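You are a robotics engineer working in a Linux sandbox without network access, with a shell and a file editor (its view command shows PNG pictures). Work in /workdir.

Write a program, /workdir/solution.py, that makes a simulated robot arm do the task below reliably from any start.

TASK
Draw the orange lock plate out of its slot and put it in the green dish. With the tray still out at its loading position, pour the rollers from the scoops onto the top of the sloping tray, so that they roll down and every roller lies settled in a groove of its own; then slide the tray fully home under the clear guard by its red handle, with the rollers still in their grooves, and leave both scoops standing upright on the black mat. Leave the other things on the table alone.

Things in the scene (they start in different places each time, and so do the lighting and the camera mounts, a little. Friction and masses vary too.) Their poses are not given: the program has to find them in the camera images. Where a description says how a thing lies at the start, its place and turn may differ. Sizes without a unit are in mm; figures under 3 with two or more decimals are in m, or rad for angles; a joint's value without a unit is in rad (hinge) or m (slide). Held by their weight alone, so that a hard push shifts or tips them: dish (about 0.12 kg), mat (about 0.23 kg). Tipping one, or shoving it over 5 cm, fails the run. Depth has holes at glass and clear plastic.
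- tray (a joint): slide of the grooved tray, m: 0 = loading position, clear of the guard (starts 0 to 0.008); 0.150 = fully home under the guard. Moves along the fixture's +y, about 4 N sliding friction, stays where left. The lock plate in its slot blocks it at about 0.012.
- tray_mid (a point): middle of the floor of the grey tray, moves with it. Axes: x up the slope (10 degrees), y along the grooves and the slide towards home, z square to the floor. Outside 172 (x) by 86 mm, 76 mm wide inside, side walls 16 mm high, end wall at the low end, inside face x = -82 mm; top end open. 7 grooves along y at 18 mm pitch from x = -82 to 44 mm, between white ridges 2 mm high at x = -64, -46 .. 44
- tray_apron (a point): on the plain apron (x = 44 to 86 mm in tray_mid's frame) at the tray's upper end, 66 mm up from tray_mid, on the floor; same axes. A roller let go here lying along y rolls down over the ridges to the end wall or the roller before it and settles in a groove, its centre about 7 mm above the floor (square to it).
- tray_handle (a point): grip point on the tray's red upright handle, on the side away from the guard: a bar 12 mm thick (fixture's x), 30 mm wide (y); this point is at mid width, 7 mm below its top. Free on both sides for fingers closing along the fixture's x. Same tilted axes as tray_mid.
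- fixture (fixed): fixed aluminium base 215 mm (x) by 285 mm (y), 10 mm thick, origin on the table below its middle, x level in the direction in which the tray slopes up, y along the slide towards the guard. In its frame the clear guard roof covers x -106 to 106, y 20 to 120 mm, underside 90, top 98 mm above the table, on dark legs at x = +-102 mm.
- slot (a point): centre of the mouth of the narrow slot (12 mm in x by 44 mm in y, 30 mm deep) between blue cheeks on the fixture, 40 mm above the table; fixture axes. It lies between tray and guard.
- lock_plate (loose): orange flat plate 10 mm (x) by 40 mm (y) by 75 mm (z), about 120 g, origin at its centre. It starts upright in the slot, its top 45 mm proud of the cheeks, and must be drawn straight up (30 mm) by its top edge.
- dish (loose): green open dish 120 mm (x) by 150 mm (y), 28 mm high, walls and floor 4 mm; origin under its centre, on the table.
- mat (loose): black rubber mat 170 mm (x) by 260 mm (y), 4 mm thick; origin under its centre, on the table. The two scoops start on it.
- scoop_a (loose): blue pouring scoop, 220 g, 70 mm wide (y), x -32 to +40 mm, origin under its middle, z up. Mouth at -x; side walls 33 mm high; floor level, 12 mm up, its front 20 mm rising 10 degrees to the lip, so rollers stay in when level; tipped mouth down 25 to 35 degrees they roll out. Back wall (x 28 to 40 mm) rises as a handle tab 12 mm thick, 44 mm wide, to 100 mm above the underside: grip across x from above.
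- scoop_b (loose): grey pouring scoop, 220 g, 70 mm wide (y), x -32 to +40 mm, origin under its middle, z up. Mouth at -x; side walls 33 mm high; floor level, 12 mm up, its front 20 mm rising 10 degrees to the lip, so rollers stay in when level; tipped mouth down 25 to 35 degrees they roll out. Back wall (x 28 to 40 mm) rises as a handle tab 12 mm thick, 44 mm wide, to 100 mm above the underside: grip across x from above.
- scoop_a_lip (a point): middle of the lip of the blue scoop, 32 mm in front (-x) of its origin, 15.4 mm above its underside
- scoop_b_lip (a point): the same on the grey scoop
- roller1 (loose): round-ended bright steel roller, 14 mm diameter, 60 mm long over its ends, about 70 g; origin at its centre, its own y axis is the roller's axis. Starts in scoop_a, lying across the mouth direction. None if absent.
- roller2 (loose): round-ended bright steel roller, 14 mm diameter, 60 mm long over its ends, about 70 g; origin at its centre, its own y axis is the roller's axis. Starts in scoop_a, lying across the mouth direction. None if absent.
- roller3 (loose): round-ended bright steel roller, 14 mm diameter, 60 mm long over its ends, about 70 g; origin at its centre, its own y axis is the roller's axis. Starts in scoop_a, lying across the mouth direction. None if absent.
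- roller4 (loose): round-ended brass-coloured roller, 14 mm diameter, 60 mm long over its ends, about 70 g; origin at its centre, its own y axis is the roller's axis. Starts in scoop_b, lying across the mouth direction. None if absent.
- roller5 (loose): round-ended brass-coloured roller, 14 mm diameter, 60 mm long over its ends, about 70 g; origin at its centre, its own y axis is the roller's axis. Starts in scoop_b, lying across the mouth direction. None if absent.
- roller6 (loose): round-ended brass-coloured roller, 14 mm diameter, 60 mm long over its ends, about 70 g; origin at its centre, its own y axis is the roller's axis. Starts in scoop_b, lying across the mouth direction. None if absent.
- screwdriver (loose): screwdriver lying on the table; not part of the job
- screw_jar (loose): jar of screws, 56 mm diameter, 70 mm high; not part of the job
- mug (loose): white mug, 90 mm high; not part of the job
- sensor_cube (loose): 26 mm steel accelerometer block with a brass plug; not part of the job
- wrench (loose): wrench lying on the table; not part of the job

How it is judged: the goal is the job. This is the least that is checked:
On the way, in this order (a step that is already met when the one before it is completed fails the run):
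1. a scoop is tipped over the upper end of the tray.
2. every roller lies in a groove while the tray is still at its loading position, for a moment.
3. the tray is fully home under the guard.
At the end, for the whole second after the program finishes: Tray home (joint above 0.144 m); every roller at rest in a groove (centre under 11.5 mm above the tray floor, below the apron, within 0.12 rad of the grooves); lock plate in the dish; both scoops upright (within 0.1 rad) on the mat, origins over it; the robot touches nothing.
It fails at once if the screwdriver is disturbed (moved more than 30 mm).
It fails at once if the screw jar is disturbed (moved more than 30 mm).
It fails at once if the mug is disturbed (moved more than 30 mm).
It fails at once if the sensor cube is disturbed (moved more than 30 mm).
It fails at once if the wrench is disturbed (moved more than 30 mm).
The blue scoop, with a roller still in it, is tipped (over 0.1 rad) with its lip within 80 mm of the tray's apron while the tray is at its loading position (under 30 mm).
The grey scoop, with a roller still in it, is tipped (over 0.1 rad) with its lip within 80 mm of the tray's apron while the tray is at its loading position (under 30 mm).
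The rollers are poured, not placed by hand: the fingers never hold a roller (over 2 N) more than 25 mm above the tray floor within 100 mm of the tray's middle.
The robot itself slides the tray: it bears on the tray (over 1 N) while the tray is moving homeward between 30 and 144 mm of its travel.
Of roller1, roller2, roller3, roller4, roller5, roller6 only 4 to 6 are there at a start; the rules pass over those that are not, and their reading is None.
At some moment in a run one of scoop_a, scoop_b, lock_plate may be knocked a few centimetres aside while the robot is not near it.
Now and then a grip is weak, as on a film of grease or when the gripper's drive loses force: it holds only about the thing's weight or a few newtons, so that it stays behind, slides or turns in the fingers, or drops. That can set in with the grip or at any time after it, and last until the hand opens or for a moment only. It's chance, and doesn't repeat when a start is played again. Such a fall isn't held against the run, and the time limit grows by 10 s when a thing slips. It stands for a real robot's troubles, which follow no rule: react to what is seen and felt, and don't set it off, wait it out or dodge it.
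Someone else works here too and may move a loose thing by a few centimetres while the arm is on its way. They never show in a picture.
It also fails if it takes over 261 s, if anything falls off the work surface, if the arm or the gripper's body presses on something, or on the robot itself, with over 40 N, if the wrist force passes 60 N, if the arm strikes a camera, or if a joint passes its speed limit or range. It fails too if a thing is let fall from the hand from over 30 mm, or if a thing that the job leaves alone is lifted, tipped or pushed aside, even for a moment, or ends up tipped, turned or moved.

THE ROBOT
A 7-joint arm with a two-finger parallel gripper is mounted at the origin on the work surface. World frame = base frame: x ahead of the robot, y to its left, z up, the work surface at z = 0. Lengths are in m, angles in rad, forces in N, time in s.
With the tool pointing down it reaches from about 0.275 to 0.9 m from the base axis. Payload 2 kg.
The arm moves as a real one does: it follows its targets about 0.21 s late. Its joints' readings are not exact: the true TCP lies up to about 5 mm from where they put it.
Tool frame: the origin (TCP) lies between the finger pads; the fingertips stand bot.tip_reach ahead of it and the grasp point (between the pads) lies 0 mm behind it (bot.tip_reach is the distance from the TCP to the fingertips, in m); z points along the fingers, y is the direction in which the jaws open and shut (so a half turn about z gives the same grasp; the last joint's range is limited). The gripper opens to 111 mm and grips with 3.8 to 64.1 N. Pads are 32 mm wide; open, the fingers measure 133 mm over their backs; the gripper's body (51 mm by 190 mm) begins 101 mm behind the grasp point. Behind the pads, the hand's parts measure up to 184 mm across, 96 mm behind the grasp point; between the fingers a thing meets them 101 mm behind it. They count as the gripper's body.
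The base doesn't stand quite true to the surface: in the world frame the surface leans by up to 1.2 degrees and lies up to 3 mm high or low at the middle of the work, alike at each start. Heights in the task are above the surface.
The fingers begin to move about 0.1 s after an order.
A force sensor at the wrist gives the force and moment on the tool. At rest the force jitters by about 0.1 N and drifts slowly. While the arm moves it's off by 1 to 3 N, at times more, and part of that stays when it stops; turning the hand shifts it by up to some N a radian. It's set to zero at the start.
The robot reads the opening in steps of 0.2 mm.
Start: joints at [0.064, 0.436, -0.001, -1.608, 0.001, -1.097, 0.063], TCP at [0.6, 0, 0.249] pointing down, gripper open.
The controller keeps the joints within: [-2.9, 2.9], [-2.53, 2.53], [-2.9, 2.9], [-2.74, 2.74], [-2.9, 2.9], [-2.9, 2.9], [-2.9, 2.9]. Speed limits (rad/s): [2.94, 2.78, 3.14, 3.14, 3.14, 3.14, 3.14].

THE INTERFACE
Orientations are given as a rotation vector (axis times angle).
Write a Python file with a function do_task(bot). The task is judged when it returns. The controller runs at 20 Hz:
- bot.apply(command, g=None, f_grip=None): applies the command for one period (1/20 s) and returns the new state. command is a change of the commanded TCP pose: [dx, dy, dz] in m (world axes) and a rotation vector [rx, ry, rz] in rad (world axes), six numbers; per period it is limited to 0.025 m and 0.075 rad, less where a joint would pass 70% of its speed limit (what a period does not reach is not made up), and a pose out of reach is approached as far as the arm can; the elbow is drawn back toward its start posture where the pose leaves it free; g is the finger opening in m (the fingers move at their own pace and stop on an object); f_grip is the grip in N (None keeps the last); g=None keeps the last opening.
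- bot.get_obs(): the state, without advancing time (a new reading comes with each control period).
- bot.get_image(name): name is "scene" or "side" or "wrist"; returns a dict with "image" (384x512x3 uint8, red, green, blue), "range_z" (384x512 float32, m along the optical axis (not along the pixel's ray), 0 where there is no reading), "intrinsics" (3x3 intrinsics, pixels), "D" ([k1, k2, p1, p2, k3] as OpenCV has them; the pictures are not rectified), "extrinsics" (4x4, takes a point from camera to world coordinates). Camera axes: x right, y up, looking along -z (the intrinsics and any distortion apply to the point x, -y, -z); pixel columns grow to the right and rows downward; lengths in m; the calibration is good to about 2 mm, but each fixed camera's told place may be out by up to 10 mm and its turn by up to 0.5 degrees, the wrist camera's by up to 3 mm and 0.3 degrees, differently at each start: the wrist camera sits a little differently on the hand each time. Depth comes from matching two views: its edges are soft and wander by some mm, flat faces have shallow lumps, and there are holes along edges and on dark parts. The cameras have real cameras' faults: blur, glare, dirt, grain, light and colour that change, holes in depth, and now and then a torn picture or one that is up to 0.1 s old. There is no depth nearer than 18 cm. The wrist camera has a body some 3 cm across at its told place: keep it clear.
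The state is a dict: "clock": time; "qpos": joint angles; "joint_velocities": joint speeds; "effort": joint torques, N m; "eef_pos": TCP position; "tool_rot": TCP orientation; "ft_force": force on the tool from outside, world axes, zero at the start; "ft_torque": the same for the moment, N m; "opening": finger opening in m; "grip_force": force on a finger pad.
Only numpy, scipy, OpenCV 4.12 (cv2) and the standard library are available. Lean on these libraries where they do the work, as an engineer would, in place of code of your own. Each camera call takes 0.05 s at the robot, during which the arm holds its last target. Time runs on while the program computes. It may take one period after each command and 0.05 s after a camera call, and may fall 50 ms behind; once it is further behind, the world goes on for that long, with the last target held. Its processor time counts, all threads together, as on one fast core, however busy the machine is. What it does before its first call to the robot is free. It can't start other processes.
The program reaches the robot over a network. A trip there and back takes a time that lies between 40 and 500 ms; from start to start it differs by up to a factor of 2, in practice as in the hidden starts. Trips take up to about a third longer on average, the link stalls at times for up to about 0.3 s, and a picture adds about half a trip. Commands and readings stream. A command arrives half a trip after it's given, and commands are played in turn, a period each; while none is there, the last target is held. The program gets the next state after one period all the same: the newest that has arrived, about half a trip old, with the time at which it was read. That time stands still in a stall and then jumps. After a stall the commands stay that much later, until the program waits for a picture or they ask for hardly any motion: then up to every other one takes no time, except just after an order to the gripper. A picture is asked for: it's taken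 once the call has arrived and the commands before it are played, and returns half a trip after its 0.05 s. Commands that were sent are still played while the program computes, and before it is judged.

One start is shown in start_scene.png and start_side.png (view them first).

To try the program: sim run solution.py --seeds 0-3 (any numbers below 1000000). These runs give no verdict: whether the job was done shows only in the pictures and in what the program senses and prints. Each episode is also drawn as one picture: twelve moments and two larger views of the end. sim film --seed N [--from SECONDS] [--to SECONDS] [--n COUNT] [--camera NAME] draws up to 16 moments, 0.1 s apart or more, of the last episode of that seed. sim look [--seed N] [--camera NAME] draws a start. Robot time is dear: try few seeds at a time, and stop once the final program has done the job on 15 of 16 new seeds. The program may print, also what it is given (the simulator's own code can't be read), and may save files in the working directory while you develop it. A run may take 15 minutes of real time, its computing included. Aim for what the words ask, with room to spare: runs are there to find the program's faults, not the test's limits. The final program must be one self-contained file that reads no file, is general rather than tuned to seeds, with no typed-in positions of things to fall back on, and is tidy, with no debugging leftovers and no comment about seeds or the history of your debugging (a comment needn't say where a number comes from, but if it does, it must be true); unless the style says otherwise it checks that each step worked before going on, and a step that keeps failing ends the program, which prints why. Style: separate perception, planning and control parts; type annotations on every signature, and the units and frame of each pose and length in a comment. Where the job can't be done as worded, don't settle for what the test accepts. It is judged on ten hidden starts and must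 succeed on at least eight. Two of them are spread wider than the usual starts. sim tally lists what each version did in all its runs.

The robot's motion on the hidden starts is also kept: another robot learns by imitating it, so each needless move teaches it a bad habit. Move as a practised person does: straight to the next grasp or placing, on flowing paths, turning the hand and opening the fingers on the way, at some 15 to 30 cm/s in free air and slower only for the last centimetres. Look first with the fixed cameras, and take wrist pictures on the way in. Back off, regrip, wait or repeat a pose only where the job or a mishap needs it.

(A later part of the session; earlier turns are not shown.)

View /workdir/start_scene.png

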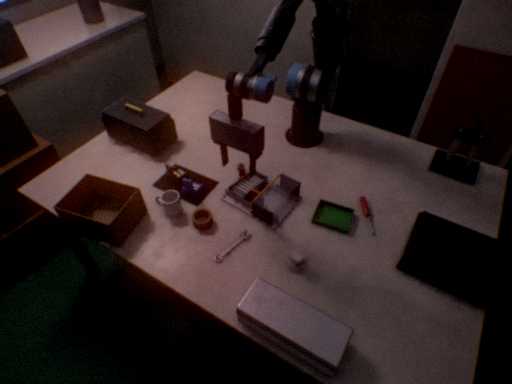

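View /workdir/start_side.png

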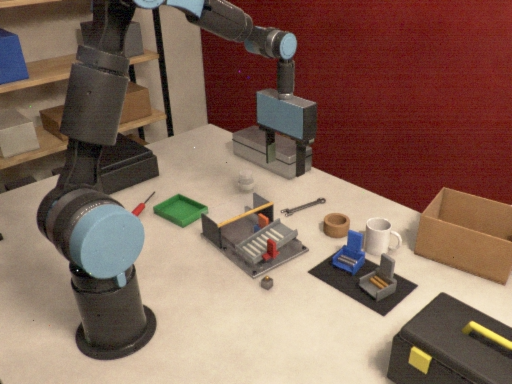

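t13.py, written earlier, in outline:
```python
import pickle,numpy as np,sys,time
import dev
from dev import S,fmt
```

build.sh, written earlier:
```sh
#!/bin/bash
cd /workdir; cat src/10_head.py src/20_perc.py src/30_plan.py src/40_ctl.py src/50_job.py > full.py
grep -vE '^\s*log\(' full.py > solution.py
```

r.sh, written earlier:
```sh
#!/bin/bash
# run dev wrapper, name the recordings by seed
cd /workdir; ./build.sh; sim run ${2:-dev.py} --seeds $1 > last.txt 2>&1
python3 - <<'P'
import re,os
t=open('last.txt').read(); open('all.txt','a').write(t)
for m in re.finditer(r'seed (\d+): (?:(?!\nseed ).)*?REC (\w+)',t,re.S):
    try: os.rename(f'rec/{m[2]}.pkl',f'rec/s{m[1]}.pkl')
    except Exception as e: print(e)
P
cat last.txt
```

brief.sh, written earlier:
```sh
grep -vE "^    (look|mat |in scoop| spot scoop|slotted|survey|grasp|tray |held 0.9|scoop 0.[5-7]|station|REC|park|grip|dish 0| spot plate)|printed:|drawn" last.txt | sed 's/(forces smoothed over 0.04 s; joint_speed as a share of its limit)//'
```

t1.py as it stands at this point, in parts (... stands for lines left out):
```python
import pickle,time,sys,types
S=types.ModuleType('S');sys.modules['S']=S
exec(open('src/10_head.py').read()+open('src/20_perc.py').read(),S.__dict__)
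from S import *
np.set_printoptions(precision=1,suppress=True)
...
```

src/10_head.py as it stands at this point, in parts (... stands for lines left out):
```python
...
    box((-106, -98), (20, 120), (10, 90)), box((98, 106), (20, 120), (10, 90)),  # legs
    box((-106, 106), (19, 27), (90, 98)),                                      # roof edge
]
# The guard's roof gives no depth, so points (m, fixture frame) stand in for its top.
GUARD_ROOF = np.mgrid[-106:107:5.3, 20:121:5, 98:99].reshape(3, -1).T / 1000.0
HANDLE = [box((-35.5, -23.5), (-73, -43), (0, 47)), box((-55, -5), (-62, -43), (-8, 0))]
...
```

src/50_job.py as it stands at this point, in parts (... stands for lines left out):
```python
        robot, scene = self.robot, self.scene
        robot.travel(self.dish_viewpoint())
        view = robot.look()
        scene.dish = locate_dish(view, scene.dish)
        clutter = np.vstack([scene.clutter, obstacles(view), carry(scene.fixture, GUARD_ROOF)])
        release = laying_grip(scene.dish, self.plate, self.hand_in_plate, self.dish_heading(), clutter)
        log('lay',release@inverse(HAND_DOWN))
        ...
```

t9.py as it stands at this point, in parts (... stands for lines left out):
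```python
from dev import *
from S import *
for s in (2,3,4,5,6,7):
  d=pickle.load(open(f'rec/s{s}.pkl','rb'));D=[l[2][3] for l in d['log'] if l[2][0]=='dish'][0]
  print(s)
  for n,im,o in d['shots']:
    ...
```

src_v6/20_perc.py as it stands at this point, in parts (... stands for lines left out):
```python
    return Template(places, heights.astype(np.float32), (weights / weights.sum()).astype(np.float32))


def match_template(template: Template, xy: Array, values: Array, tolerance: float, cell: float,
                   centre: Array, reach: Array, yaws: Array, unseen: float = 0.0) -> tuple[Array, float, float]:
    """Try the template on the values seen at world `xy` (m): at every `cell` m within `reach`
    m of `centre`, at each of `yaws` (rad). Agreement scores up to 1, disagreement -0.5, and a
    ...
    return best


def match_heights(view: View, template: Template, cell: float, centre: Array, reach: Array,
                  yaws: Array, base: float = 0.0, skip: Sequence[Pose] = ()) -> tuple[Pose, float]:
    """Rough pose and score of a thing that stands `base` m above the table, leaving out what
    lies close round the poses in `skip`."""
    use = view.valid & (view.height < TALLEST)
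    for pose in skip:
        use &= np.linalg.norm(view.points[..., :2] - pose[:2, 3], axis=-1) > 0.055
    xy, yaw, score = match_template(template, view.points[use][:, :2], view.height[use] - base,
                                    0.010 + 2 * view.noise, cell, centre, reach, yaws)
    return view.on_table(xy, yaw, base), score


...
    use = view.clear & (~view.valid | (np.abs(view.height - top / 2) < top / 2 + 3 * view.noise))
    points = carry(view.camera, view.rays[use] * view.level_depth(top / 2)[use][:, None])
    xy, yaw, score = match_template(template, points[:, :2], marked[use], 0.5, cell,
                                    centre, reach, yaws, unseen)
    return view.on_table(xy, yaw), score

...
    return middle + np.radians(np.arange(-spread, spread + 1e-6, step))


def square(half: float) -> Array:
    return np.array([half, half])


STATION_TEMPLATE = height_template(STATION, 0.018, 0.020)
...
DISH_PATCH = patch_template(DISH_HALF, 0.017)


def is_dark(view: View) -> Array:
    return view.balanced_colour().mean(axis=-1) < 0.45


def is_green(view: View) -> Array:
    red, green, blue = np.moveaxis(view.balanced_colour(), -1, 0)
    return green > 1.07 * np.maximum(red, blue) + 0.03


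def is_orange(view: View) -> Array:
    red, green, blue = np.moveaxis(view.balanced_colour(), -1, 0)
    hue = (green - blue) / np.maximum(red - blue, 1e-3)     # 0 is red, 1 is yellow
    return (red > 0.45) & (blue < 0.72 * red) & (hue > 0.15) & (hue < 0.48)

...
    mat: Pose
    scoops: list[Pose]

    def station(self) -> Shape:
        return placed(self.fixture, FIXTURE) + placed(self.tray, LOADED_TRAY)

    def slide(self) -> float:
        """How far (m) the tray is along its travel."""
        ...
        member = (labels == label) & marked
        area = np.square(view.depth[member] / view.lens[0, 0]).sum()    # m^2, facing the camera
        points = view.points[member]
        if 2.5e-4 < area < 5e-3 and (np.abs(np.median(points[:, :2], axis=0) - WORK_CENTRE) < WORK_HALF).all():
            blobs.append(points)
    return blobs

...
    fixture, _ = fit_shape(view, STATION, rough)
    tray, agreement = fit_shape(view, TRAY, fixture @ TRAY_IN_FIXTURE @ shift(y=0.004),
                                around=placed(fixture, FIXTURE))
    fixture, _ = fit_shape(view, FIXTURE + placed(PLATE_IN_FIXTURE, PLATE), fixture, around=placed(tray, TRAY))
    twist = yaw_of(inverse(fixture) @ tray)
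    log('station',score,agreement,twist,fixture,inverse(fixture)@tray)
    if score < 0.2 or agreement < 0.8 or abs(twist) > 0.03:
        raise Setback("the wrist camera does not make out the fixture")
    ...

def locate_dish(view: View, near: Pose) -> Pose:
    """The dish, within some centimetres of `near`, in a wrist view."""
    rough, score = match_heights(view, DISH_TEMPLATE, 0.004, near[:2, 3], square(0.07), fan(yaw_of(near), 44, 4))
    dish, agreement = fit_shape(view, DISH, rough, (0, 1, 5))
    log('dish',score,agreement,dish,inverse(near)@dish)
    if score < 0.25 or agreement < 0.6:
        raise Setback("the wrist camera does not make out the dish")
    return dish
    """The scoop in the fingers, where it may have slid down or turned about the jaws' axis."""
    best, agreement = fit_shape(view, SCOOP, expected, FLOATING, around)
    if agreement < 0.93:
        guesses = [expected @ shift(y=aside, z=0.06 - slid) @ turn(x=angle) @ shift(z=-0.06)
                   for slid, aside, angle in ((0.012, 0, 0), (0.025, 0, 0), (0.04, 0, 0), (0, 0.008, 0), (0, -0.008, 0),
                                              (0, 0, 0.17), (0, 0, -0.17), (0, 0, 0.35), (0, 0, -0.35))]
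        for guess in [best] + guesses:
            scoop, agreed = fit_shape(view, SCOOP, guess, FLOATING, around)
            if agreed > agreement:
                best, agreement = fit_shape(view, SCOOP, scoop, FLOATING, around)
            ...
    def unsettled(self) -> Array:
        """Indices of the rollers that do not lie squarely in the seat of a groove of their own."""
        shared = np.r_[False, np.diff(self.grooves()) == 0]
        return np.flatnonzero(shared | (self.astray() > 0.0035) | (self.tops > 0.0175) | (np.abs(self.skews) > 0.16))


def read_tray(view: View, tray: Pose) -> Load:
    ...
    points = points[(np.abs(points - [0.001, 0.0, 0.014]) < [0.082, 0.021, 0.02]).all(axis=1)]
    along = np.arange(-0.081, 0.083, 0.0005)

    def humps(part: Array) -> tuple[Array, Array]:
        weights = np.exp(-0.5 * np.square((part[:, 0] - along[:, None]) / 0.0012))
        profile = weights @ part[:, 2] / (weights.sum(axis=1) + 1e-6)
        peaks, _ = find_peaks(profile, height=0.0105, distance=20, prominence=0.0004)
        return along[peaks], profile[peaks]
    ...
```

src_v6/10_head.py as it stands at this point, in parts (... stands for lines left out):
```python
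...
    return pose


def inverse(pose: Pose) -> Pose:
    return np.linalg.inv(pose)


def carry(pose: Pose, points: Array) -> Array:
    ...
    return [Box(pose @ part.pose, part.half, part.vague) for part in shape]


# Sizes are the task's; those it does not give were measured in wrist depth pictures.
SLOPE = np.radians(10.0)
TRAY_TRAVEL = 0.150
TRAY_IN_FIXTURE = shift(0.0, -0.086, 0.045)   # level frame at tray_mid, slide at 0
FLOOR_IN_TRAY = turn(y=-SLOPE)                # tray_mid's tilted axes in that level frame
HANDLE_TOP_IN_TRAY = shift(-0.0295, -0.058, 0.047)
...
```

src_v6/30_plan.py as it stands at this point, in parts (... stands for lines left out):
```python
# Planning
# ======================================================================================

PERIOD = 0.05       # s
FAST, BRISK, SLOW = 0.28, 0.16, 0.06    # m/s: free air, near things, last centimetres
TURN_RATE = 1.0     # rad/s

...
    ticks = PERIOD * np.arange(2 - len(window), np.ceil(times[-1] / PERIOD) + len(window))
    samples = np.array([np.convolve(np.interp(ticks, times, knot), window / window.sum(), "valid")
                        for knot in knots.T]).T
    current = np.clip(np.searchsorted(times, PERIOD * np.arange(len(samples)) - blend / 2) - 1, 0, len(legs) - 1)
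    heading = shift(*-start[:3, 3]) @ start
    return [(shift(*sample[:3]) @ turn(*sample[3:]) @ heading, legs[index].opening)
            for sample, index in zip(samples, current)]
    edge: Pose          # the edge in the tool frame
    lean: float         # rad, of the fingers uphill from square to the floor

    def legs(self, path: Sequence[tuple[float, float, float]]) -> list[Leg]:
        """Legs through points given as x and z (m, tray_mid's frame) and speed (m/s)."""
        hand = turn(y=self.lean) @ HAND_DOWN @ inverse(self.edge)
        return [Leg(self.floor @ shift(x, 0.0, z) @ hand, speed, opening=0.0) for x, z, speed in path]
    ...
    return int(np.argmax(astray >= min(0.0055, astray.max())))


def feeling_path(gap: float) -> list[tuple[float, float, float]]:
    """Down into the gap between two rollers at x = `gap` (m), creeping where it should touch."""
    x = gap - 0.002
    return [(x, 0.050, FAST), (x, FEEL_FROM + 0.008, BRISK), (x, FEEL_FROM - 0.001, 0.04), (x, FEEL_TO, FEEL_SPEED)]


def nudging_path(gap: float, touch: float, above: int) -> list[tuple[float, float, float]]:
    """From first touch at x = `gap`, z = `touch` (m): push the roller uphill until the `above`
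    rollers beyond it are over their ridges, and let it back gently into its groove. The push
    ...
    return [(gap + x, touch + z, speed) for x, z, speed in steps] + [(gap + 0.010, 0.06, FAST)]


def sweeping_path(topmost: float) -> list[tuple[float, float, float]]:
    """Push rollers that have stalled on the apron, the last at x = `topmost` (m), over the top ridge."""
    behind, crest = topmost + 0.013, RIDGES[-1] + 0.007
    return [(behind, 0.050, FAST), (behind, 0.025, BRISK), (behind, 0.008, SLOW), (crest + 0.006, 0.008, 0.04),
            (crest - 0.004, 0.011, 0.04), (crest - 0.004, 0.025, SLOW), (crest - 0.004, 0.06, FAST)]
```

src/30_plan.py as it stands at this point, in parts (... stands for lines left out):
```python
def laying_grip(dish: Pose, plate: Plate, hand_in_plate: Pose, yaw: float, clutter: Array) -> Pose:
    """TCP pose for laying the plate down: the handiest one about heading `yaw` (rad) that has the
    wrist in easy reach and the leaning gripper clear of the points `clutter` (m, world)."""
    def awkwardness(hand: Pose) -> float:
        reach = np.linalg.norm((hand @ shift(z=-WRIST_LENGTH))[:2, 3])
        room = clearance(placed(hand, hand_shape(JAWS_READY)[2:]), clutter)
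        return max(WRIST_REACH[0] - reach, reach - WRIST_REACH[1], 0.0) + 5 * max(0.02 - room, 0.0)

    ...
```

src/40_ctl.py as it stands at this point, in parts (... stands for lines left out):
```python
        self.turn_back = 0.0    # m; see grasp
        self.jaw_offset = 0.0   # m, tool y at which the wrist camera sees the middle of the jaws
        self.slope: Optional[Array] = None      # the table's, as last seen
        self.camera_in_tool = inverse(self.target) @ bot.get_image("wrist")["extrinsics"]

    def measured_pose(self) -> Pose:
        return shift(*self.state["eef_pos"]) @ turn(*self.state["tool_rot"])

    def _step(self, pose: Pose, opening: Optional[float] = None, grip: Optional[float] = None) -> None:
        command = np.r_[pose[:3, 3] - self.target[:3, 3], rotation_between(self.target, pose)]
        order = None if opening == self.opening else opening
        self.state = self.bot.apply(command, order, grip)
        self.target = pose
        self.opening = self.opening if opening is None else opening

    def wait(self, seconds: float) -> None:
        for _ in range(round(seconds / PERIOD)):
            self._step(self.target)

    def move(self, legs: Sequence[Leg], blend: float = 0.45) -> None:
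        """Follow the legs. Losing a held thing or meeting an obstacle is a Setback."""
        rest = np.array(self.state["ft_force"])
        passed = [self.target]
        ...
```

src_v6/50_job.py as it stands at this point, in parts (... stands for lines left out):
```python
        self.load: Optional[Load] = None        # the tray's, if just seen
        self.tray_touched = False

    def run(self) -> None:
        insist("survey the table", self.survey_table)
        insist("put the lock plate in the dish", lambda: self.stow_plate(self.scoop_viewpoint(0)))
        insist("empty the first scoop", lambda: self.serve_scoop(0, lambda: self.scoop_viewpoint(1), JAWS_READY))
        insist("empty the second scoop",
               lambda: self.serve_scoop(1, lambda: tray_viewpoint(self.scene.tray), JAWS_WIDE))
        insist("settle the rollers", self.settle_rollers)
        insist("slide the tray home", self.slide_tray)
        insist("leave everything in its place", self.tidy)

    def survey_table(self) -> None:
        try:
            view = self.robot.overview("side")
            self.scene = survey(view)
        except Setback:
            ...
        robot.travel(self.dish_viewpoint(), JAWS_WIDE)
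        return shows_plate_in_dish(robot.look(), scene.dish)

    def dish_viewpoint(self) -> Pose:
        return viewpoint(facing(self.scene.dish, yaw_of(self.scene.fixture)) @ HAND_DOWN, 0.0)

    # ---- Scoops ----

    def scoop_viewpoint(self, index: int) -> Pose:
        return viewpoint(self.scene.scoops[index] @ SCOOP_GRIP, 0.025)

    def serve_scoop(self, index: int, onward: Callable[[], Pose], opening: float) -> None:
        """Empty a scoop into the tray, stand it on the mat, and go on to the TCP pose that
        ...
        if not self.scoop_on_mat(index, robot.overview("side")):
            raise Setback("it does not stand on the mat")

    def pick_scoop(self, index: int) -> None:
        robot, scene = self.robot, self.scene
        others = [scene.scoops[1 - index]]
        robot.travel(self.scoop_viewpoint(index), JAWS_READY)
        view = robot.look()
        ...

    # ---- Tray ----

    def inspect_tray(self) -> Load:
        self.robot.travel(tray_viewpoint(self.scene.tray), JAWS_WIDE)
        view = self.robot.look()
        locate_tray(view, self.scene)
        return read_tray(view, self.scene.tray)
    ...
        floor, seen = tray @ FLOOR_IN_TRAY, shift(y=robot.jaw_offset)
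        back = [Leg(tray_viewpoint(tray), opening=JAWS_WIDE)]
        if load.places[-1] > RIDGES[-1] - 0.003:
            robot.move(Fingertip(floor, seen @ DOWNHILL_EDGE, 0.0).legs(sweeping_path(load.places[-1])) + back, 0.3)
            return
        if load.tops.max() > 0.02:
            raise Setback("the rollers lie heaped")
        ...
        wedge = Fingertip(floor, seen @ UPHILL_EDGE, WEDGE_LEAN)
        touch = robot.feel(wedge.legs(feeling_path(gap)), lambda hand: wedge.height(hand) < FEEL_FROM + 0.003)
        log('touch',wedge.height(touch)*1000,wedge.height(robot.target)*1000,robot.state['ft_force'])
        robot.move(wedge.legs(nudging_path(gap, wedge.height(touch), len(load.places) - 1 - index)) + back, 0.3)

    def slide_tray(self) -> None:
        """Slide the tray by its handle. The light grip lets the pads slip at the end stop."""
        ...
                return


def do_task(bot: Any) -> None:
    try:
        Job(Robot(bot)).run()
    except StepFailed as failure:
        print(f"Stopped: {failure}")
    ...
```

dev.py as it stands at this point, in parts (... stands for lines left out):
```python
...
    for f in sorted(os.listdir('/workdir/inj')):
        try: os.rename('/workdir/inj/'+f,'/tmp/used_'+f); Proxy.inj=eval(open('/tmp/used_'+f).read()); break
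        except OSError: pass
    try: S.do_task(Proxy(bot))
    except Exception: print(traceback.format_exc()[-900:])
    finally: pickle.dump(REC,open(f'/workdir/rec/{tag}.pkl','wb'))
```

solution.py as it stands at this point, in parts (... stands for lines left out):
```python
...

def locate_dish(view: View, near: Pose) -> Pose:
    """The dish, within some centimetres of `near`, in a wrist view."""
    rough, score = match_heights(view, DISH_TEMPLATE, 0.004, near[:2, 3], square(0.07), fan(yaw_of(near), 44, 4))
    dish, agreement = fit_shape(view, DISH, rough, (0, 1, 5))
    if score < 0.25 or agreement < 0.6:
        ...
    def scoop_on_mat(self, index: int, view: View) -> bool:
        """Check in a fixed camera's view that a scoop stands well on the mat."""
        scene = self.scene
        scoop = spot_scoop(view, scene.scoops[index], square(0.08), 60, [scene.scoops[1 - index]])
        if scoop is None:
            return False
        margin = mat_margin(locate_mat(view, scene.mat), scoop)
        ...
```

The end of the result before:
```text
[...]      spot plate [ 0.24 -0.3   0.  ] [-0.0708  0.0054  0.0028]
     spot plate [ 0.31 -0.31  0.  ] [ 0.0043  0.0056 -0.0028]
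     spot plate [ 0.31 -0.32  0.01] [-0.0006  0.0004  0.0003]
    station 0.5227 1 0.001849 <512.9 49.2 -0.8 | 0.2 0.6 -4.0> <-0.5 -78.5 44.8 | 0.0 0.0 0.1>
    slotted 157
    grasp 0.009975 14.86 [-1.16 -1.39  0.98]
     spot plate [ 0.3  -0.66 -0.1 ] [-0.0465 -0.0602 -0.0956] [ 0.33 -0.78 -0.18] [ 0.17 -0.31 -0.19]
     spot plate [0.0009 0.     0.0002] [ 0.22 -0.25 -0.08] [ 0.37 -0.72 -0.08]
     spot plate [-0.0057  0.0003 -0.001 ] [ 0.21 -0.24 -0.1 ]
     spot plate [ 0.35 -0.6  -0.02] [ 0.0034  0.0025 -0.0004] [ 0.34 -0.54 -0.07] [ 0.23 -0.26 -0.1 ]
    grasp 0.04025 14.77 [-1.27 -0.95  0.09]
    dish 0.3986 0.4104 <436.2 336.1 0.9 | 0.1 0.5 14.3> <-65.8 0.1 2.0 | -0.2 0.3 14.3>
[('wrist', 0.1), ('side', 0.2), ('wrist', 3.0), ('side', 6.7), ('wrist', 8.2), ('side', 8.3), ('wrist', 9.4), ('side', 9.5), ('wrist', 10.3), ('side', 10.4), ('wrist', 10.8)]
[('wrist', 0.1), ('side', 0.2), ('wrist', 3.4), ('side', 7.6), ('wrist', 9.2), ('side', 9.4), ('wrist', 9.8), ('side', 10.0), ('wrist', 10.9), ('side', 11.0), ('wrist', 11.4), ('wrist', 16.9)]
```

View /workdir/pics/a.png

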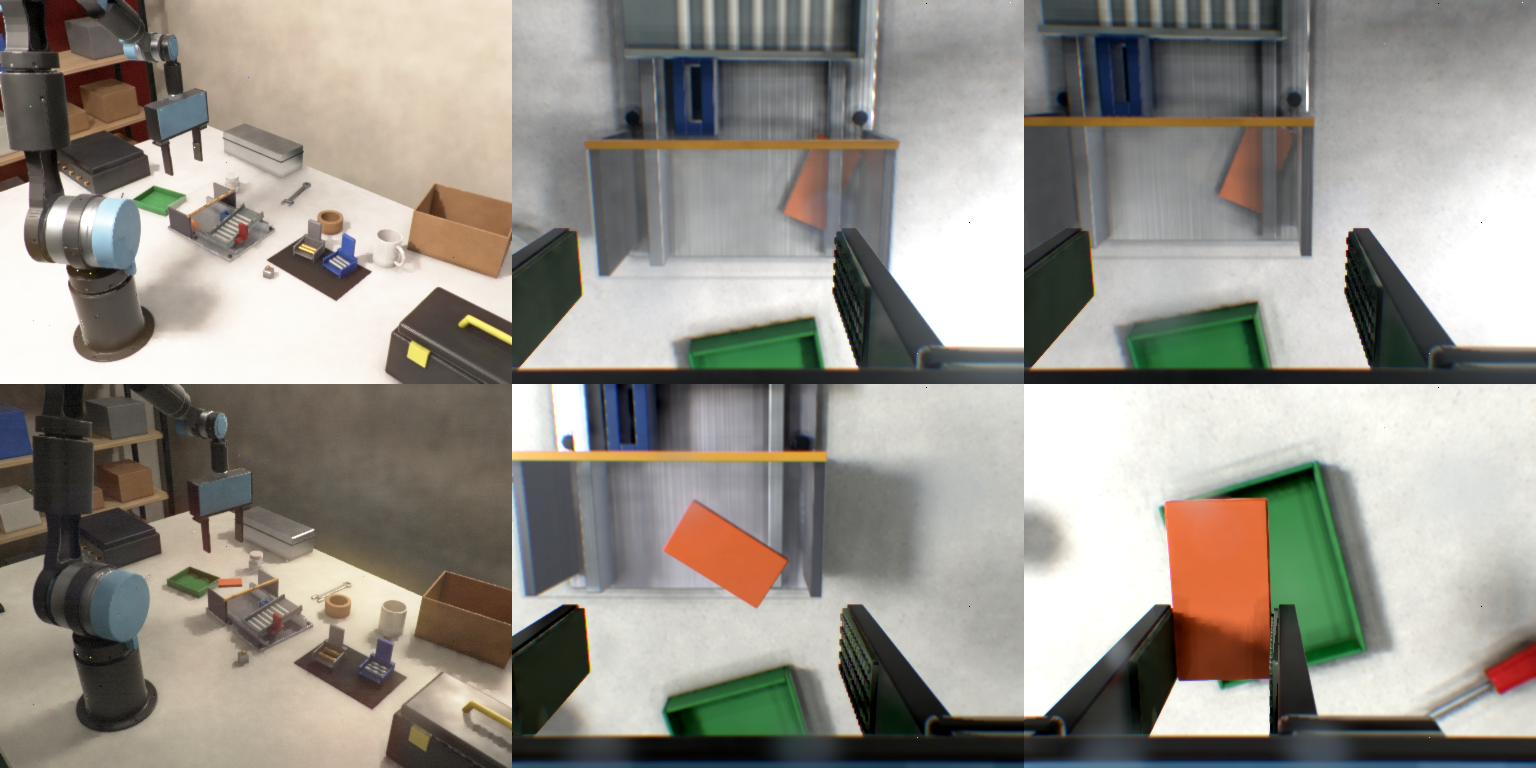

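```bash
cd /workdir && python3 - <<'P'
def sub(f,pairs):
    t=open(f).read()
    for a,b in pairs:
        assert t.count(a)==1,(f,a,t.count(a))
        t=t.replace(a,b)
    open(f,'w').write(t)
sub('src/10_head.py',[("stand in for its top.","stand in for it."),("98:99]","94:95]")])
sub('src/50_job.py',[('''        scene.dish = locate_dish(view, scene.dish)
''','''        view.mask_out(robot.tool_in(view) @ inverse(self.hand_in_plate), [Box(np.eye(4), self.plate.half)])
        scene.dish = locate_dish(view, scene.dish)
''')])
P
./build.sh; python3 - <<'P'
from t13 import *
S.log=dev.log
d=pickle.load(open('rec/s27.pkl','rb'))
sc=S.survey(S.View(d['shots'][1][1],1,.004))
n,im,o=d['shots'][0]; T=S.shift(*o['eef_pos'])@S.turn(*o['tool_rot']); cit=S.inverse(T)@im['extrinsics']
v=wv(d,11); half=S.PLATE_HALF[[1,2,0]]
for al in (0,.019,-.019):
  v=wv(d,11); v.mask_out(v.camera@S.inverse(cit)@S.inverse(S.shift(y=al)@S.plate_grip(S.Plate(None,half))),[S.Box(np.eye(4),half)])
  try: S.locate_dish(v,sc.dish)
  except Exception as e: print(e)
fx=[a[4] for _,_,a in d['log'] if a[0]=='station'][0]
for i in (4,6,8,10):
  v=wv(d,i); pl=S.locate_loose_plate(v,np.array([.48,.14,.1]),.3)
  try: print(*map(fmt,S.free_plate_grip(pl,np.vstack([S.obstacles(v,.005),S.carry(fx,S.GUARD_ROOF)]))))
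  except S.Setback as e: print(e)
for s in (4,9,13,18):
  d=pickle.load(open(f'rec/s{s}.pkl','rb'))
  n,im,o=d['shots'][0]; T=S.shift(*o['eef_pos'])@S.turn(*o['tool_rot']); cit=S.inverse(T)@im['extrinsics']
  k,a=[(k,a) for k,_,a in d['log'] if a[0]=='dish'][0]; v=wv(d,k-1); dev.log(*a)
  v.mask_out(v.camera@S.inverse(cit)@S.inverse(S.plate_grip(S.Plate(None,S.PLATE_HALF))),S.PLATE); S.locate_dish(v,a[3]@S.inverse(a[4]))
P
```

```text
survey 0.4171 0.7241 0.777
mat 0.884 <5.0 -0.0 0.0 | 0.0 -0.0 3.0>
 spot scoop 0.6263 <-8.6 66.6 4.0 | -0.0 0.0 10.0>
 spot scoop 0.5097 <26.8 -61.5 4.0 | -0.0 0.0 0.0>
dish 0.4052 0.4286 <435.9 336.0 0.9 | 0.1 0.5 14.4> <-66.1 0.0 2.0 | -0.2 0.2 14.4>
the wrist camera does not make out the dish
dish 0.4094 0.4538 <435.9 336.0 0.9 | 0.1 0.5 14.4> <-66.1 -0.0 2.0 | -0.2 0.2 14.4>
the wrist camera does not make out the dish
dish 0.3952 0.4117 <436.1 336.0 0.9 | 0.1 0.5 14.3> <-66.0 0.1 2.0 | -0.2 0.2 14.3>
the wrist camera does not make out the dish
loose plate 0.1063 (38.722938537597656, 71.82859802246094) [0.02   0.0375 0.005 ] 1 <480.8 137.7 100.6 | 0.9 -0.0 53.7>
<0.0 0.0 8.5 | 127.3 -127.3 -0.0> 0.07
loose plate 0.1063 (39.11502456665039, 72.14981842041016) [0.02   0.0375 0.005 ] 1 <480.7 137.7 100.6 | 1.3 -0.7 53.1>
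<0.0 0.0 8.5 | 127.3 -127.3 -0.0> 0.07
loose plate 0.1063 (38.85261535644531, 72.0128173828125) [0.02   0.0375 0.005 ] 1 <480.6 137.6 100.5 | 1.3 -0.9 53.6>
<0.0 0.0 8.5 | 127.3 -127.3 -0.0> 0.07
loose plate 0.1063 (38.684043884277344, 71.81051635742188) [0.02   0.0375 0.005 ] 1 <480.7 137.8 100.5 | 0.7 0.2 54.1>
<0.0 0.0 8.5 | 127.3 -127.3 -0.0> 0.07
dish 0.6548 0.9516 <464.1 423.2 -2.2 | 0.2 0.3 -1.9> <34.2 -8.9 -8.8 | -0.4 -0.2 -1.9>
dish 0.6532 0.9957 <464.1 423.2 -2.2 | 0.2 0.3 -1.9> <34.2 -8.9 -8.8 | -0.4 -0.2 -1.9>
dish 0.8259 0.9743 <552.4 385.2 2.1 | -0.1 0.4 -16.9> <4.7 -51.3 1.2 | -0.8 -0.2 13.1>
dish 0.8374 0.9988 <552.4 385.2 2.1 | -0.1 0.4 -16.9> <4.7 -51.3 1.2 | -0.8 -0.2 13.1>
dish 0.7971 0.968 <543.1 410.2 2.5 | -0.1 0.5 -14.3> <-9.6 -37.6 2.8 | -0.3 -0.2 0.7>
dish 0.7979 1 <543.1 410.2 2.5 | -0.1 0.5 -14.3> <-9.6 -37.6 2.8 | -0.3 -0.2 0.7>
dish 0.7455 0.9599 <402.0 477.9 5.5 | 0.1 0.3 13.8> <1.0 -27.3 -6.4 | -0.5 0.4 -1.2>
dish 0.7476 0.9957 <402.0 477.9 5.5 | 0.1 0.3 13.8> <1.0 -27.3 -6.4 | -0.5 0.4 -1.2>
```

```bash
cd /workdir && python3 - <<'P'
def sub(f,pairs):
    t=open(f).read()
    for a,b in pairs:
        assert t.count(a)==1,(f,a,t.count(a))
        t=t.replace(a,b)
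    open(f,'w').write(t)
sub('src/20_perc.py',[
('''def match_heights(view: View, template: Template, cell: float, centre: Array, reach: Array,
                  yaws: Array, base: float = 0.0, skip: Sequence[Pose] = ()) -> tuple[Pose, float]:
    """Rough pose and score of a thing that stands `base` m above the table, leaving out what
    lies close round the poses in `skip`."""''','''def match_heights(view: View, template: Template, cell: float, centre: Array, reach: Array, yaws: Array,
                  base: float = 0.0, skip: Sequence[Pose] = (), unseen: float = 0.0) -> tuple[Pose, float]:
    """Rough pose and score of a thing that stands `base` m above the table, leaving out what
    lies close round the poses in `skip`. The search is as in match_template."""'''),
("cell, centre, reach, yaws)\n    return view.on_table(xy, yaw, base)","cell, centre, reach, yaws, unseen)\n    return view.on_table(xy, yaw, base)"),
("square(0.07), fan(yaw_of(near), 44, 4))","square(0.08),\n                                 fan(yaw_of(near), 44, 4), unseen=0.5)"),
("score < 0.25 or agreement < 0.6","score < 0.5 or agreement < 0.75"),
])
P
./build.sh; python3 - <<'P'
from t13 import *
S.log=dev.log
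d=pickle.load(open('rec/s27.pkl','rb'))
sc=S.survey(S.View(d['shots'][1][1],1,.004))
n,im,o=d['shots'][0]; T=S.shift(*o['eef_pos'])@S.turn(*o['tool_rot']); cit=S.inverse(T)@im['extrinsics']
v=wv(d,11); half=S.PLATE_HALF[[1,2,0]]
for al in (0,.019,-.019):
  v=wv(d,11); v.mask_out(v.camera@S.inverse(cit)@S.inverse(S.shift(y=al)@S.plate_grip(S.Plate(None,half))),[S.Box(np.eye(4),half)])
  try: S.locate_dish(v,sc.dish)
  except Exception as e: print(e)
for s in list(range(2,16))+[18,19,21,22,24,25]:
  d=pickle.load(open(f'rec/s{s}.pkl','rb'))
  n,im,o=d['shots'][0]; T=S.shift(*o['eef_pos'])@S.turn(*o['tool_rot']); cit=S.inverse(T)@im['extrinsics']
  k,a=[(k,a) for k,_,a in d['log'] if a[0]=='dish'][0]; v=wv(d,k-1)
  v.mask_out(v.camera@S.inverse(cit)@S.inverse(S.plate_grip(S.Plate(None,S.PLATE_HALF))),S.PLATE); t=time.process_time(); r=S.locate_dish(v,a[3]@S.inverse(a[4])); print('    ',fmt(S.inverse(a[3])@r),time.process_time()-t)
P
```

```text
survey 0.4171 0.7241 0.777
mat 0.884 <5.0 -0.0 0.0 | 0.0 -0.0 3.0>
 spot scoop 0.6263 <-8.6 66.6 4.0 | -0.0 0.0 10.0>
 spot scoop 0.5097 <26.8 -61.5 4.0 | -0.0 0.0 0.0>
dish 0.6264 0.7152 <484.9 347.6 0.4 | 0.1 0.5 12.4> <-17.1 11.7 1.8 | -0.2 0.2 12.4>
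the wrist camera does not make out the dish
dish 0.64 0.9707 <484.9 347.6 0.4 | 0.1 0.5 12.4> <-17.1 11.7 1.8 | -0.2 0.2 12.4>
dish 0.6108 0.5762 <484.9 347.6 0.4 | 0.1 0.5 12.4> <-17.1 11.7 1.8 | -0.2 0.2 12.4>
the wrist camera does not make out the dish
dish 0.8148 0.9987 <536.2 299.7 0.9 | 0.2 0.5 -2.6> <-5.8 -17.7 -12.3 | -0.6 0.7 27.4>
     <-0.0 -0.0 0.0 | -0.0 -0.0 0.0> 0.5656644489999998
dish 0.792 0.9988 <504.9 387.0 0.6 | 0.2 0.2 -2.6> <-33.2 8.7 6.0 | 0.4 0.0 -32.6>
     <-0.0 0.0 -0.0 | -0.0 0.0 -0.0> 0.5393676790000006
dish 0.7686 0.9957 <464.1 423.2 -2.2 | 0.2 0.3 -1.9> <34.2 -8.9 -8.8 | -0.4 -0.2 -1.9>
     <0.0 -0.0 -0.0 | -0.0 0.0 -0.0> 0.5649541540000005
dish 0.8217 0.9951 <557.0 395.3 0.3 | 0.1 0.4 -2.7> <18.5 -18.1 -17.1 | -0.5 0.2 27.3>
     <-0.0 -0.0 0.0 | -0.0 -0.0 0.0> 0.5484079259999994
dish 0.8272 0.9995 <375.5 388.1 3.3 | 0.2 0.3 -16.9> <-9.6 -35.7 -8.8 | -0.2 0.4 -1.9>
     <-0.0 -0.0 0.0 | -0.0 -0.0 0.0> 0.43336482399999987
dish 0.7558 0.9939 <528.6 268.2 1.5 | 0.3 0.5 -8.6> <16.1 -3.7 -1.5 | -0.1 0.3 6.4>
     <-0.0 -0.0 0.0 | -0.0 -0.0 -0.0> 0.39782765800000064
dish 0.7498 0.999 <480.2 422.4 1.5 | 0.1 0.5 -10.9> <0.7 3.2 0.6 | -0.0 0.1 19.1>
     <0.0 0.0 0.0 | -0.0 -0.0 0.0> 0.41286940600000044
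dish 0.8723 0.9988 <552.4 385.2 2.1 | -0.1 0.4 -16.9> <4.7 -51.3 1.2 | -0.8 -0.2 13.1>
     <-0.0 0.0 -0.0 | 0.0 -0.0 0.0> 0.510276331
dish 0.8364 0.9981 <525.1 287.4 0.1 | 0.2 0.2 2.6> <-19.1 -31.3 -7.4 | -0.5 -0.0 -27.4>
     <-0.0 -0.0 0.0 | -0.0 0.0 -0.0> 0.34684798299999997
dish 0.828 0.9993 <424.9 437.8 1.6 | 0.2 0.6 5.6> <-0.2 -19.0 -14.9 | -0.3 0.5 20.6>
     <0.0 -0.0 0.0 | -0.0 -0.0 -0.0> 0.49826861500000064
dish 0.8287 0.9995 <455.7 419.7 3.1 | 0.1 0.2 -13.5> <11.0 -34.7 -0.5 | -0.2 -0.0 1.5>
     <-0.0 0.0 0.0 | -0.0 0.0 0.0> 0.48598266599999995
dish 0.8468 1 <543.1 410.2 2.5 | -0.1 0.5 -14.3> <-9.6 -37.6 2.8 | -0.3 -0.2 0.7>
     <-0.0 -0.0 -0.0 | 0.0 -0.0 0.0> 0.49317186100000043
dish 0.772 0.9979 <445.3 393.8 2.5 | 0.1 0.2 4.8> <-14.0 18.8 5.7 | -0.1 0.2 19.8>
     <0.0 0.0 0.0 | 0.0 0.0 -0.0> 0.4360577800000005
dish 0.7989 0.9959 <564.0 400.9 3.0 | 0.4 0.2 1.8> <-14.1 13.8 6.9 | 0.1 -0.1 16.8>
     <0.0 -0.0 -0.0 | -0.0 0.0 -0.0> 0.5171077520000011
dish 0.8235 0.9957 <402.0 477.9 5.5 | 0.1 0.3 13.8> <1.0 -27.3 -6.4 | -0.5 0.4 -1.2>
     <-0.0 0.0 0.0 | -0.0 -0.0 0.0> 0.5716630879999993
dish 0.8616 0.9999 <486.9 437.5 2.8 | -0.1 0.4 -3.3> <8.0 -41.9 -3.6 | -0.5 0.5 11.7>
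     <0.0 0.0 -0.0 | 0.0 -0.0 0.0> 0.40025410499999836
dish 0.8083 0.999 <580.7 372.0 1.3 | 0.2 0.5 17.0> <-10.5 -7.7 5.0 | -0.2 0.4 -13.0>
     <-0.0 0.0 0.0 | -0.0 -0.0 0.0> 0.37459447499999854
dish 0.8386 0.9903 <481.4 396.2 1.8 | 0.0 0.4 -0.5> <-20.6 -23.9 -10.6 | -0.5 0.0 -0.5>
     <0.0 -0.0 0.0 | 0.0 -0.0 -0.0> 0.3785097869999987
dish 0.8366 0.9975 <442.1 417.5 0.8 | 0.1 0.2 15.3> <-3.7 -14.1 -0.1 | -0.0 0.3 0.3>
     <0.0 0.0 -0.0 | 0.0 -0.0 0.0> 0.6631629580000009
dish 0.7764 0.9993 <446.6 429.4 2.8 | 0.0 0.2 -4.9> <-12.7 18.7 -9.5 | -0.4 0.1 10.1>
     <-0.0 0.0 0.0 | 0.0 0.0 -0.0> 0.3823456709999995
```

```bash
cd /workdir && sed -i 's/match_heights(view, DISH_TEMPLATE, 0.004/match_heights(view, DISH_TEMPLATE, 0.005/' src/20_perc.py && ./build.sh && cat > lint.py <<'P'
import ast,re
src=open('solution.py').read(); t=ast.parse(src)
for i,l in enumerate(src.split('\n'),1):
    if len(l)>110: print('long',i,len(l),l.strip()[:70])
names=[n.id for n in ast.walk(t) if isinstance(n,ast.Name) and isinstance(n.ctx,ast.Load)]+[n.attr for n in ast.walk(t) if isinstance(n,ast.Attribute) and isinstance(n.ctx,ast.Load)]
for n in ast.walk(t):
    if isinstance(n,ast.FunctionDef):
        if n.returns is None or any(a.annotation is None and a.arg!='self' for a in n.args.args): print('annot',n.name)
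        if n.name not in names and not n.name.startswith('__'): print('unused fn',n.name)
        if not ast.get_docstring(n): print('nodoc',n.name,end='; ')
        loads={x.id for x in ast.walk(n) if isinstance(x,ast.Name) and isinstance(x.ctx,ast.Load)}
        for x in ast.walk(n):
            if isinstance(x,ast.Name) and isinstance(x.ctx,ast.Store) and x.id not in loads and x.id!='_': print('\nunused var',n.name,x.id)
        for a in n.args.args:
            if a.arg not in loads and a.arg!='self': print('\nunused arg',n.name,a.arg)
    if isinstance(n,ast.Name) and isinstance(n.ctx,ast.Store) and n.id.isupper() and n.id not in names: print('\nunused const',n.id)
    if isinstance(n,ast.Attribute) and isinstance(n.ctx,ast.Store) and n.attr not in names: print('\nunused attr',n.attr)
P
python3 lint.py
```

```text
long 323 112 centre: Array, reach: Array, yaws: Array, unseen: float = 0.0) -> tupl
long 512 111 if 2.5e-4 < area < 5e-3 and (np.abs(np.median(points[:, :2], axis=0) -
long 582 111 fixture, _ = fit_shape(view, FIXTURE + placed(PLATE_IN_FIXTURE, PLATE)
long 653 120 for slid, aside, angle in ((0.012, 0, 0), (0.025, 0, 0), (0.04, 0, 0),
long 706 117 return np.flatnonzero(shared | (self.astray() > 0.0035) | (self.tops >
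long 789 113 current = np.clip(np.searchsorted(times, PERIOD * np.arange(len(sample
long 956 116 return [(x, 0.050, FAST), (x, FEEL_FROM + 0.008, BRISK), (x, FEEL_FROM
long 972 111 return [(behind, 0.050, FAST), (behind, 0.025, BRISK), (behind, 0.008,
long 1169 113 insist("empty the first scoop", lambda: self.serve_scoop(0, lambda: se
long 1409 116 robot.move(Fingertip(floor, seen @ DOWNHILL_EDGE, 0.0).legs(sweeping_p
long 1417 112 robot.move(wedge.legs(nudging_path(gap, wedge.height(touch), len(load.
nodoc inverse; nodoc square; nodoc is_dark; nodoc is_green; nodoc is_orange; unused fn do_task
nodoc do_task; nodoc __init__; nodoc station; nodoc humps; nodoc awkwardness; nodoc __init__; nodoc measured_pose; nodoc _step; nodoc wait; nodoc __init__; nodoc run; nodoc survey_table; nodoc dish_viewpoint; nodoc scoop_viewpoint; nodoc pick_scoop; nodoc inspect_tray;
```

```bash
cd /workdir && python3 - <<'P'
def sub(f,pairs):
    t=open(f).read()
    for a,b in pairs:
        assert t.count(a)==1,(f,a,t.count(a))
        t=t.replace(a,b)
    open(f,'w').write(t)
sub('src/10_head.py',[
("def inverse(pose: Pose) -> Pose:\n",'def inverse(pose: Pose) -> Pose:\n    """The parent frame as seen from the pose\'s own."""\n'),
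("TRAY_TRAVEL = 0.150\n","TRAY_TRAVEL = 0.150\n"),
("# Sizes are the task's; those it does not give were measured in wrist depth pictures.",
 "# Sizes are the task's; those it does not give were measured in wrist depth pictures. They are\n# in m, except for the extents given to box(), which are in mm in the thing's own frame."),
])
sub('src/20_perc.py',[
('''tolerance: float, cell: float,
                   centre: Array, reach: Array, yaws: Array, unseen: float = 0.0) -> tuple[Array, float, float]:''',
'''tolerance: float, cell: float, centre: Array,
                   reach: Array, yaws: Array, unseen: float = 0.0) -> tuple[Array, float, float]:'''),
("def square(half: float) -> Array:\n",'def square(half: float) -> Array:\n    """A search reach of `half` m in both x and y."""\n'),
("def is_dark(view: View) -> Array:\n",'def is_dark(view: View) -> Array:\n    """Pixels with the mat\'s colour."""\n'),
("def is_green(view: View) -> Array:\n",'def is_green(view: View) -> Array:\n    """Pixels with the dish\'s colour."""\n'),
("def is_orange(view: View) -> Array:\n",'def is_orange(view: View) -> Array:\n    """Pixels with the lock plate\'s colour."""\n'),
("    def station(self) -> Shape:\n",'    def station(self) -> Shape:\n        """Fixture and tray in the world frame."""\n'),
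('''        if 2.5e-4 < area < 5e-3 and (np.abs(np.median(points[:, :2], axis=0) - WORK_CENTRE) < WORK_HALF).all():
''','''        nearby = (np.abs(np.median(points[:, :2], axis=0) - WORK_CENTRE) < WORK_HALF).all()
        if nearby and 2.5e-4 < area < 5e-3:
'''),
('''    fixture, _ = fit_shape(view, FIXTURE + placed(PLATE_IN_FIXTURE, PLATE), fixture, around=placed(tray, TRAY))
''','''    fixture, _ = fit_shape(view, FIXTURE + placed(PLATE_IN_FIXTURE, PLATE), fixture,
                           around=placed(tray, TRAY))
'''),
('''        guesses = [expected @ shift(y=aside, z=0.06 - slid) @ turn(x=angle) @ shift(z=-0.06)
                   for slid, aside, angle in ((0.012, 0, 0), (0.025, 0, 0), (0.04, 0, 0), (0, 0.008, 0), (0, -0.008, 0),
                                              (0, 0, 0.17), (0, 0, -0.17), (0, 0, 0.35), (0, 0, -0.35))]
        for guess in [best] + guesses:
''','''        slips = ([shift(z=-down) for down in (0.012, 0.025, 0.04)]
                 + [shift(y=aside) for aside in (0.008, -0.008)]
                 + [shift(z=0.06) @ turn(x=angle) @ shift(z=-0.06) for angle in (0.17, -0.17, 0.35, -0.35)])
        for guess in [best] + [expected @ slip for slip in slips]:
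'''),
('''        return np.flatnonzero(shared | (self.astray() > 0.0035) | (self.tops > 0.0175) | (np.abs(self.skews) > 0.16))
''','''        seated = (self.astray() <= 0.0035) & (self.tops <= 0.0175) & (np.abs(self.skews) <= 0.16)
        return np.flatnonzero(shared | ~seated)
'''),
("    def humps(part: Array) -> tuple[Array, Array]:\n",'    def humps(part: Array) -> tuple[Array, Array]:\n        """x and height (m, tray_mid\'s frame) of each hump among some of the points."""\n'),
])
sub('src/30_plan.py',[
('''    current = np.clip(np.searchsorted(times, PERIOD * np.arange(len(samples)) - blend / 2) - 1, 0, len(legs) - 1)
''','''    current = np.searchsorted(times[1:-1], PERIOD * np.arange(len(samples)) - blend / 2)
'''),
('''    return [(x, 0.050, FAST), (x, FEEL_FROM + 0.008, BRISK), (x, FEEL_FROM - 0.001, 0.04), (x, FEEL_TO, FEEL_SPEED)]
''','''    return [(x, 0.050, FAST), (x, FEEL_FROM + 0.008, BRISK), (x, FEEL_FROM - 0.001, 0.04),
            (x, FEEL_TO, FEEL_SPEED)]
'''),
('''    return [(behind, 0.050, FAST), (behind, 0.025, BRISK), (behind, 0.008, SLOW), (crest + 0.006, 0.008, 0.04),
            (crest - 0.004, 0.011, 0.04), (crest - 0.004, 0.025, SLOW), (crest - 0.004, 0.06, FAST)]
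''','''    return [(behind, 0.050, FAST), (behind, 0.025, BRISK), (behind, 0.008, SLOW),
            (crest + 0.006, 0.008, 0.04), (crest - 0.004, 0.011, 0.04),
            (crest - 0.004, 0.025, SLOW), (crest - 0.004, 0.06, FAST)]
'''),
("    def awkwardness(hand: Pose) -> float:\n",'    def awkwardness(hand: Pose) -> float:\n        """How far (m) a TCP pose is out of easy reach, and, weighing more, short of room."""\n'),
("PERIOD = 0.05       # s\n","TipPath = list[tuple[float, float, float]]  # x and z (m, tray_mid's frame), and the speed (m/s) to there\n\nPERIOD = 0.05       # s\n"),
('''    def legs(self, path: Sequence[tuple[float, float, float]]) -> list[Leg]:
        """Legs through points given as x and z (m, tray_mid's frame) and speed (m/s)."""''','''    def legs(self, path: TipPath) -> list[Leg]:
        """Legs that take the edge along the path."""'''),
("def feeling_path(gap: float) -> list[tuple[float, float, float]]:","def feeling_path(gap: float) -> TipPath:"),
("above: int) -> list[tuple[float, float, float]]:","above: int) -> TipPath:"),
("def sweeping_path(topmost: float) -> list[tuple[float, float, float]]:","def sweeping_path(topmost: float) -> TipPath:"),
])
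sub('src/40_ctl.py',[
("    def measured_pose(self) -> Pose:\n",'    def measured_pose(self) -> Pose:\n        """TCP pose (world) in the newest reading."""\n'),
("grip: Optional[float] = None) -> None:\n",'grip: Optional[float] = None) -> None:\n        """One period: aim for a TCP pose (world), with the jaws at `opening` m and `grip` N."""\n'),
("    def wait(self, seconds: float) -> None:\n",'    def wait(self, seconds: float) -> None:\n        """Hold the target."""\n'),
('"""Follow the legs. Losing a held thing or meeting an obstacle is a Setback."""','"""Follow the legs, smoothed over `blend` s. Losing a held thing or meeting an obstacle is a\n        Setback."""'),
('''        self.camera_in_tool = inverse''','''        self.camera_in_tool: Pose = inverse'''),
])
sub('src/50_job.py',[
('''        insist("empty the first scoop", lambda: self.serve_scoop(0, lambda: self.scoop_viewpoint(1), JAWS_READY))
''','''        insist("empty the first scoop",
               lambda: self.serve_scoop(0, lambda: self.scoop_viewpoint(1), JAWS_READY))
'''),
('''            robot.move(Fingertip(floor, seen @ DOWNHILL_EDGE, 0.0).legs(sweeping_path(load.places[-1])) + back, 0.3)
''','''            broom = Fingertip(floor, seen @ DOWNHILL_EDGE, 0.0)
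            robot.move(broom.legs(sweeping_path(load.places[-1])) + back, blend=0.3)
'''),
('''        robot.move(wedge.legs(nudging_path(gap, wedge.height(touch), len(load.places) - 1 - index)) + back, 0.3)
''','''        path = nudging_path(gap, wedge.height(touch), len(load.places) - 1 - index)
        robot.move(wedge.legs(path) + back, blend=0.3)
'''),
("    def run(self) -> None:\n",'    def run(self) -> None:\n        """Do the steps in order; one that keeps failing ends the job."""\n'),
("    def survey_table(self) -> None:\n",'    def survey_table(self) -> None:\n        """Find the things with a fixed camera. The scoop nearer the tray is served first."""\n'),
("    def dish_viewpoint(self) -> Pose:\n",'    def dish_viewpoint(self) -> Pose:\n        """TCP pose (world) from which the wrist camera sees the dish."""\n'),
("    def scoop_viewpoint(self, index: int) -> Pose:\n",'    def scoop_viewpoint(self, index: int) -> Pose:\n        """TCP pose (world) from which the wrist camera sees a scoop."""\n'),
("    def pick_scoop(self, index: int) -> None:\n",'    def pick_scoop(self, index: int) -> None:\n        """Find a scoop on the way in, count its rollers, and take it by its tab."""\n'),
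("    def inspect_tray(self) -> Load:\n",'    def inspect_tray(self) -> Load:\n        """See from above how the rollers lie."""\n'),
("def do_task(bot: Any) -> None:\n",'def do_task(bot: Any) -> None:\n    """Do the job and print how it ended."""\n'),
])
t=open('dev.py').read()
t=t.replace("    try: S.do_task(","""    if os.path.exists('/workdir/force_repark'):
        orig=S.Job.scoop_on_mat; cnt=[0]
        def fake(self,i,v):
            r=orig(self,i,v); cnt[0]+=1
            return r and cnt[0]!=4
        S.Job.scoop_on_mat=fake
    try: S.do_task(""")
open('dev.py','w').write(t)
P
./build.sh; python3 lint.py; echo; touch force_repark; echo "(1,1.65,'open',5)" > inj/b; ./r.sh 27 > /dev/null; rm force_repark; sh brief.sh; tail -32 last.txt
```

```text
unused fn do_task
nodoc __init__; nodoc __init__; nodoc __init__; 
seed 27: ran (75.86 s, 1.93 s of it while the program computed)
  peaks : {'wrist_N': 22.79, 'joint_speed': 0.47}; upsets: ['dish was moved 32 mm at 6.7 s']
    INJECT (1, 1.65, 'open', 5) 6.4583
    put the lock plate in the dish: it slipped out of the fingers
    in dish 0
    loose plate 0.1063 (38.91331481933594, 72.12190246582031) [0.02   0.0375 0.005 ] 1 <482.0 141.0 100.5 | 0.7 -0.0 54.2>
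    lay <484.9 347.8 21.5 | 0.1 0.5 -3.9>
    askew False
    empty the second scoop: the grip went weak, so it was set down again
    askew False
    load [-74.  -60.5 -47.  -33.  -19. ] [13.82 15.47 15.82 14.91 14.04] [-2.28  1.14 -4.56  0.    0.  ] [2 3]
    touch 17.25 14.73 [-3.08  0.42  8.44]
    load [-74.  -56.5 -38.5 -21.   -2.5] [13.66 13.96 13.88 13.66 14.  ] [ 1.14 -1.14 -1.14  0.   -3.42] []
    Done: plate in the dish, each roller in its own groove, tray home, scoops on the mat.
1 run
    tray 0.974 <0.1 0.7 -1.3 | 0.0 0.0 -0.0>
    load [-74.  -60.5 -47.  -33.  -19. ] [13.82 15.47 15.82 14.91 14.04] [-2.28  1.14 -4.56  0.    0.  ] [2 3]
    touch 17.25 14.73 [-3.08  0.42  8.44]
    look 58.99 <-1.8 -0.0 0.3 | -0.3 0.1 -0.0> [-0.0107  0.0043 -0.0022] [-3.43 -0.79 -0.23]
    tray 0.9814 <0.0 -0.1 0.1 | 0.0 0.0 -0.0>
    load [-74.  -56.5 -38.5 -21.   -2.5] [13.66 13.96 13.88 13.66 14.  ] [ 1.14 -1.14 -1.14  0.   -3.42] []
    grasp 0.01208 12 [-6.74 -0.51 10.93]
    look 64.69 <-0.3 -0.4 0.6 | 0.0 0.1 -0.0> [-0.0106  0.0035 -0.0019] [-3.24 -1.18 -0.22]
    handle 140 <-0.6 -0.2 0.0 | 0.0 0.0 0.0> 0.1507
     spot scoop 0.5588 <1.0 5.9 -2.5 | 0.1 -0.3 0.0>
    mat 0.8811 <0.0 -0.0 -2.4 | 0.1 -0.3 0.0>
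    on mat 0.06207
     spot scoop 0.4243 <6.0 -0.6 -2.4 | 0.1 -0.3 0.0>
    mat 0.8811 <0.0 -0.0 -2.4 | 0.1 -0.3 0.0>
    on mat 0.05847
    look 67.31 <-1.8 -0.4 -1.3 | 0.0 0.1 -0.0> [-0.0104  0.0043 -0.0023] [-2.82 -0.99 -0.13]
    scoop 0.5485 0.9946 <551.7 -376.5 -0.2 | 0.3 0.6 4.7> <0.3 -0.4 -0.4 | -0.0 -0.0 -0.7> <-0.1 -0.1 0.0 | -0.2 0.1 -0.0>
    mat 0.9489 <0.0 -0.0 -0.1 | -0.0 -0.0 0.0>
    in scoop 929 0
    grasp 0.0119 31.98 [-3.47 -0.13  5.17]
    look 70.95 <0.8 -0.7 0.4 | -0.1 0.0 -0.1> [-0.0107  0.0047 -0.0021] [-2.99 -1.07 -2.41]
    held 0.9908 <-3.1 0.5 -1.1 | -0.6 0.7 -0.0>
    in scoop 1882 0
    mat 0.9532 <-0.0 0.0 0.0 | 0.0 0.0 0.0>
    park <23.1 -62.4 4.0 | -0.0 0.0 1.7>
     spot scoop 0.4005 <6.0 -0.5 -2.1 | 0.1 -0.3 0.0>
    mat 0.9068 <0.0 -0.0 -2.1 | 0.1 -0.3 0.0>
    on mat 0.05687
    in dish 1979
    Done: plate in the dish, each roller in its own groove, tray home, scoops on the mat.
seed 27 drawn, picture: /workdir/pics/film_51_27.png
1 run
```

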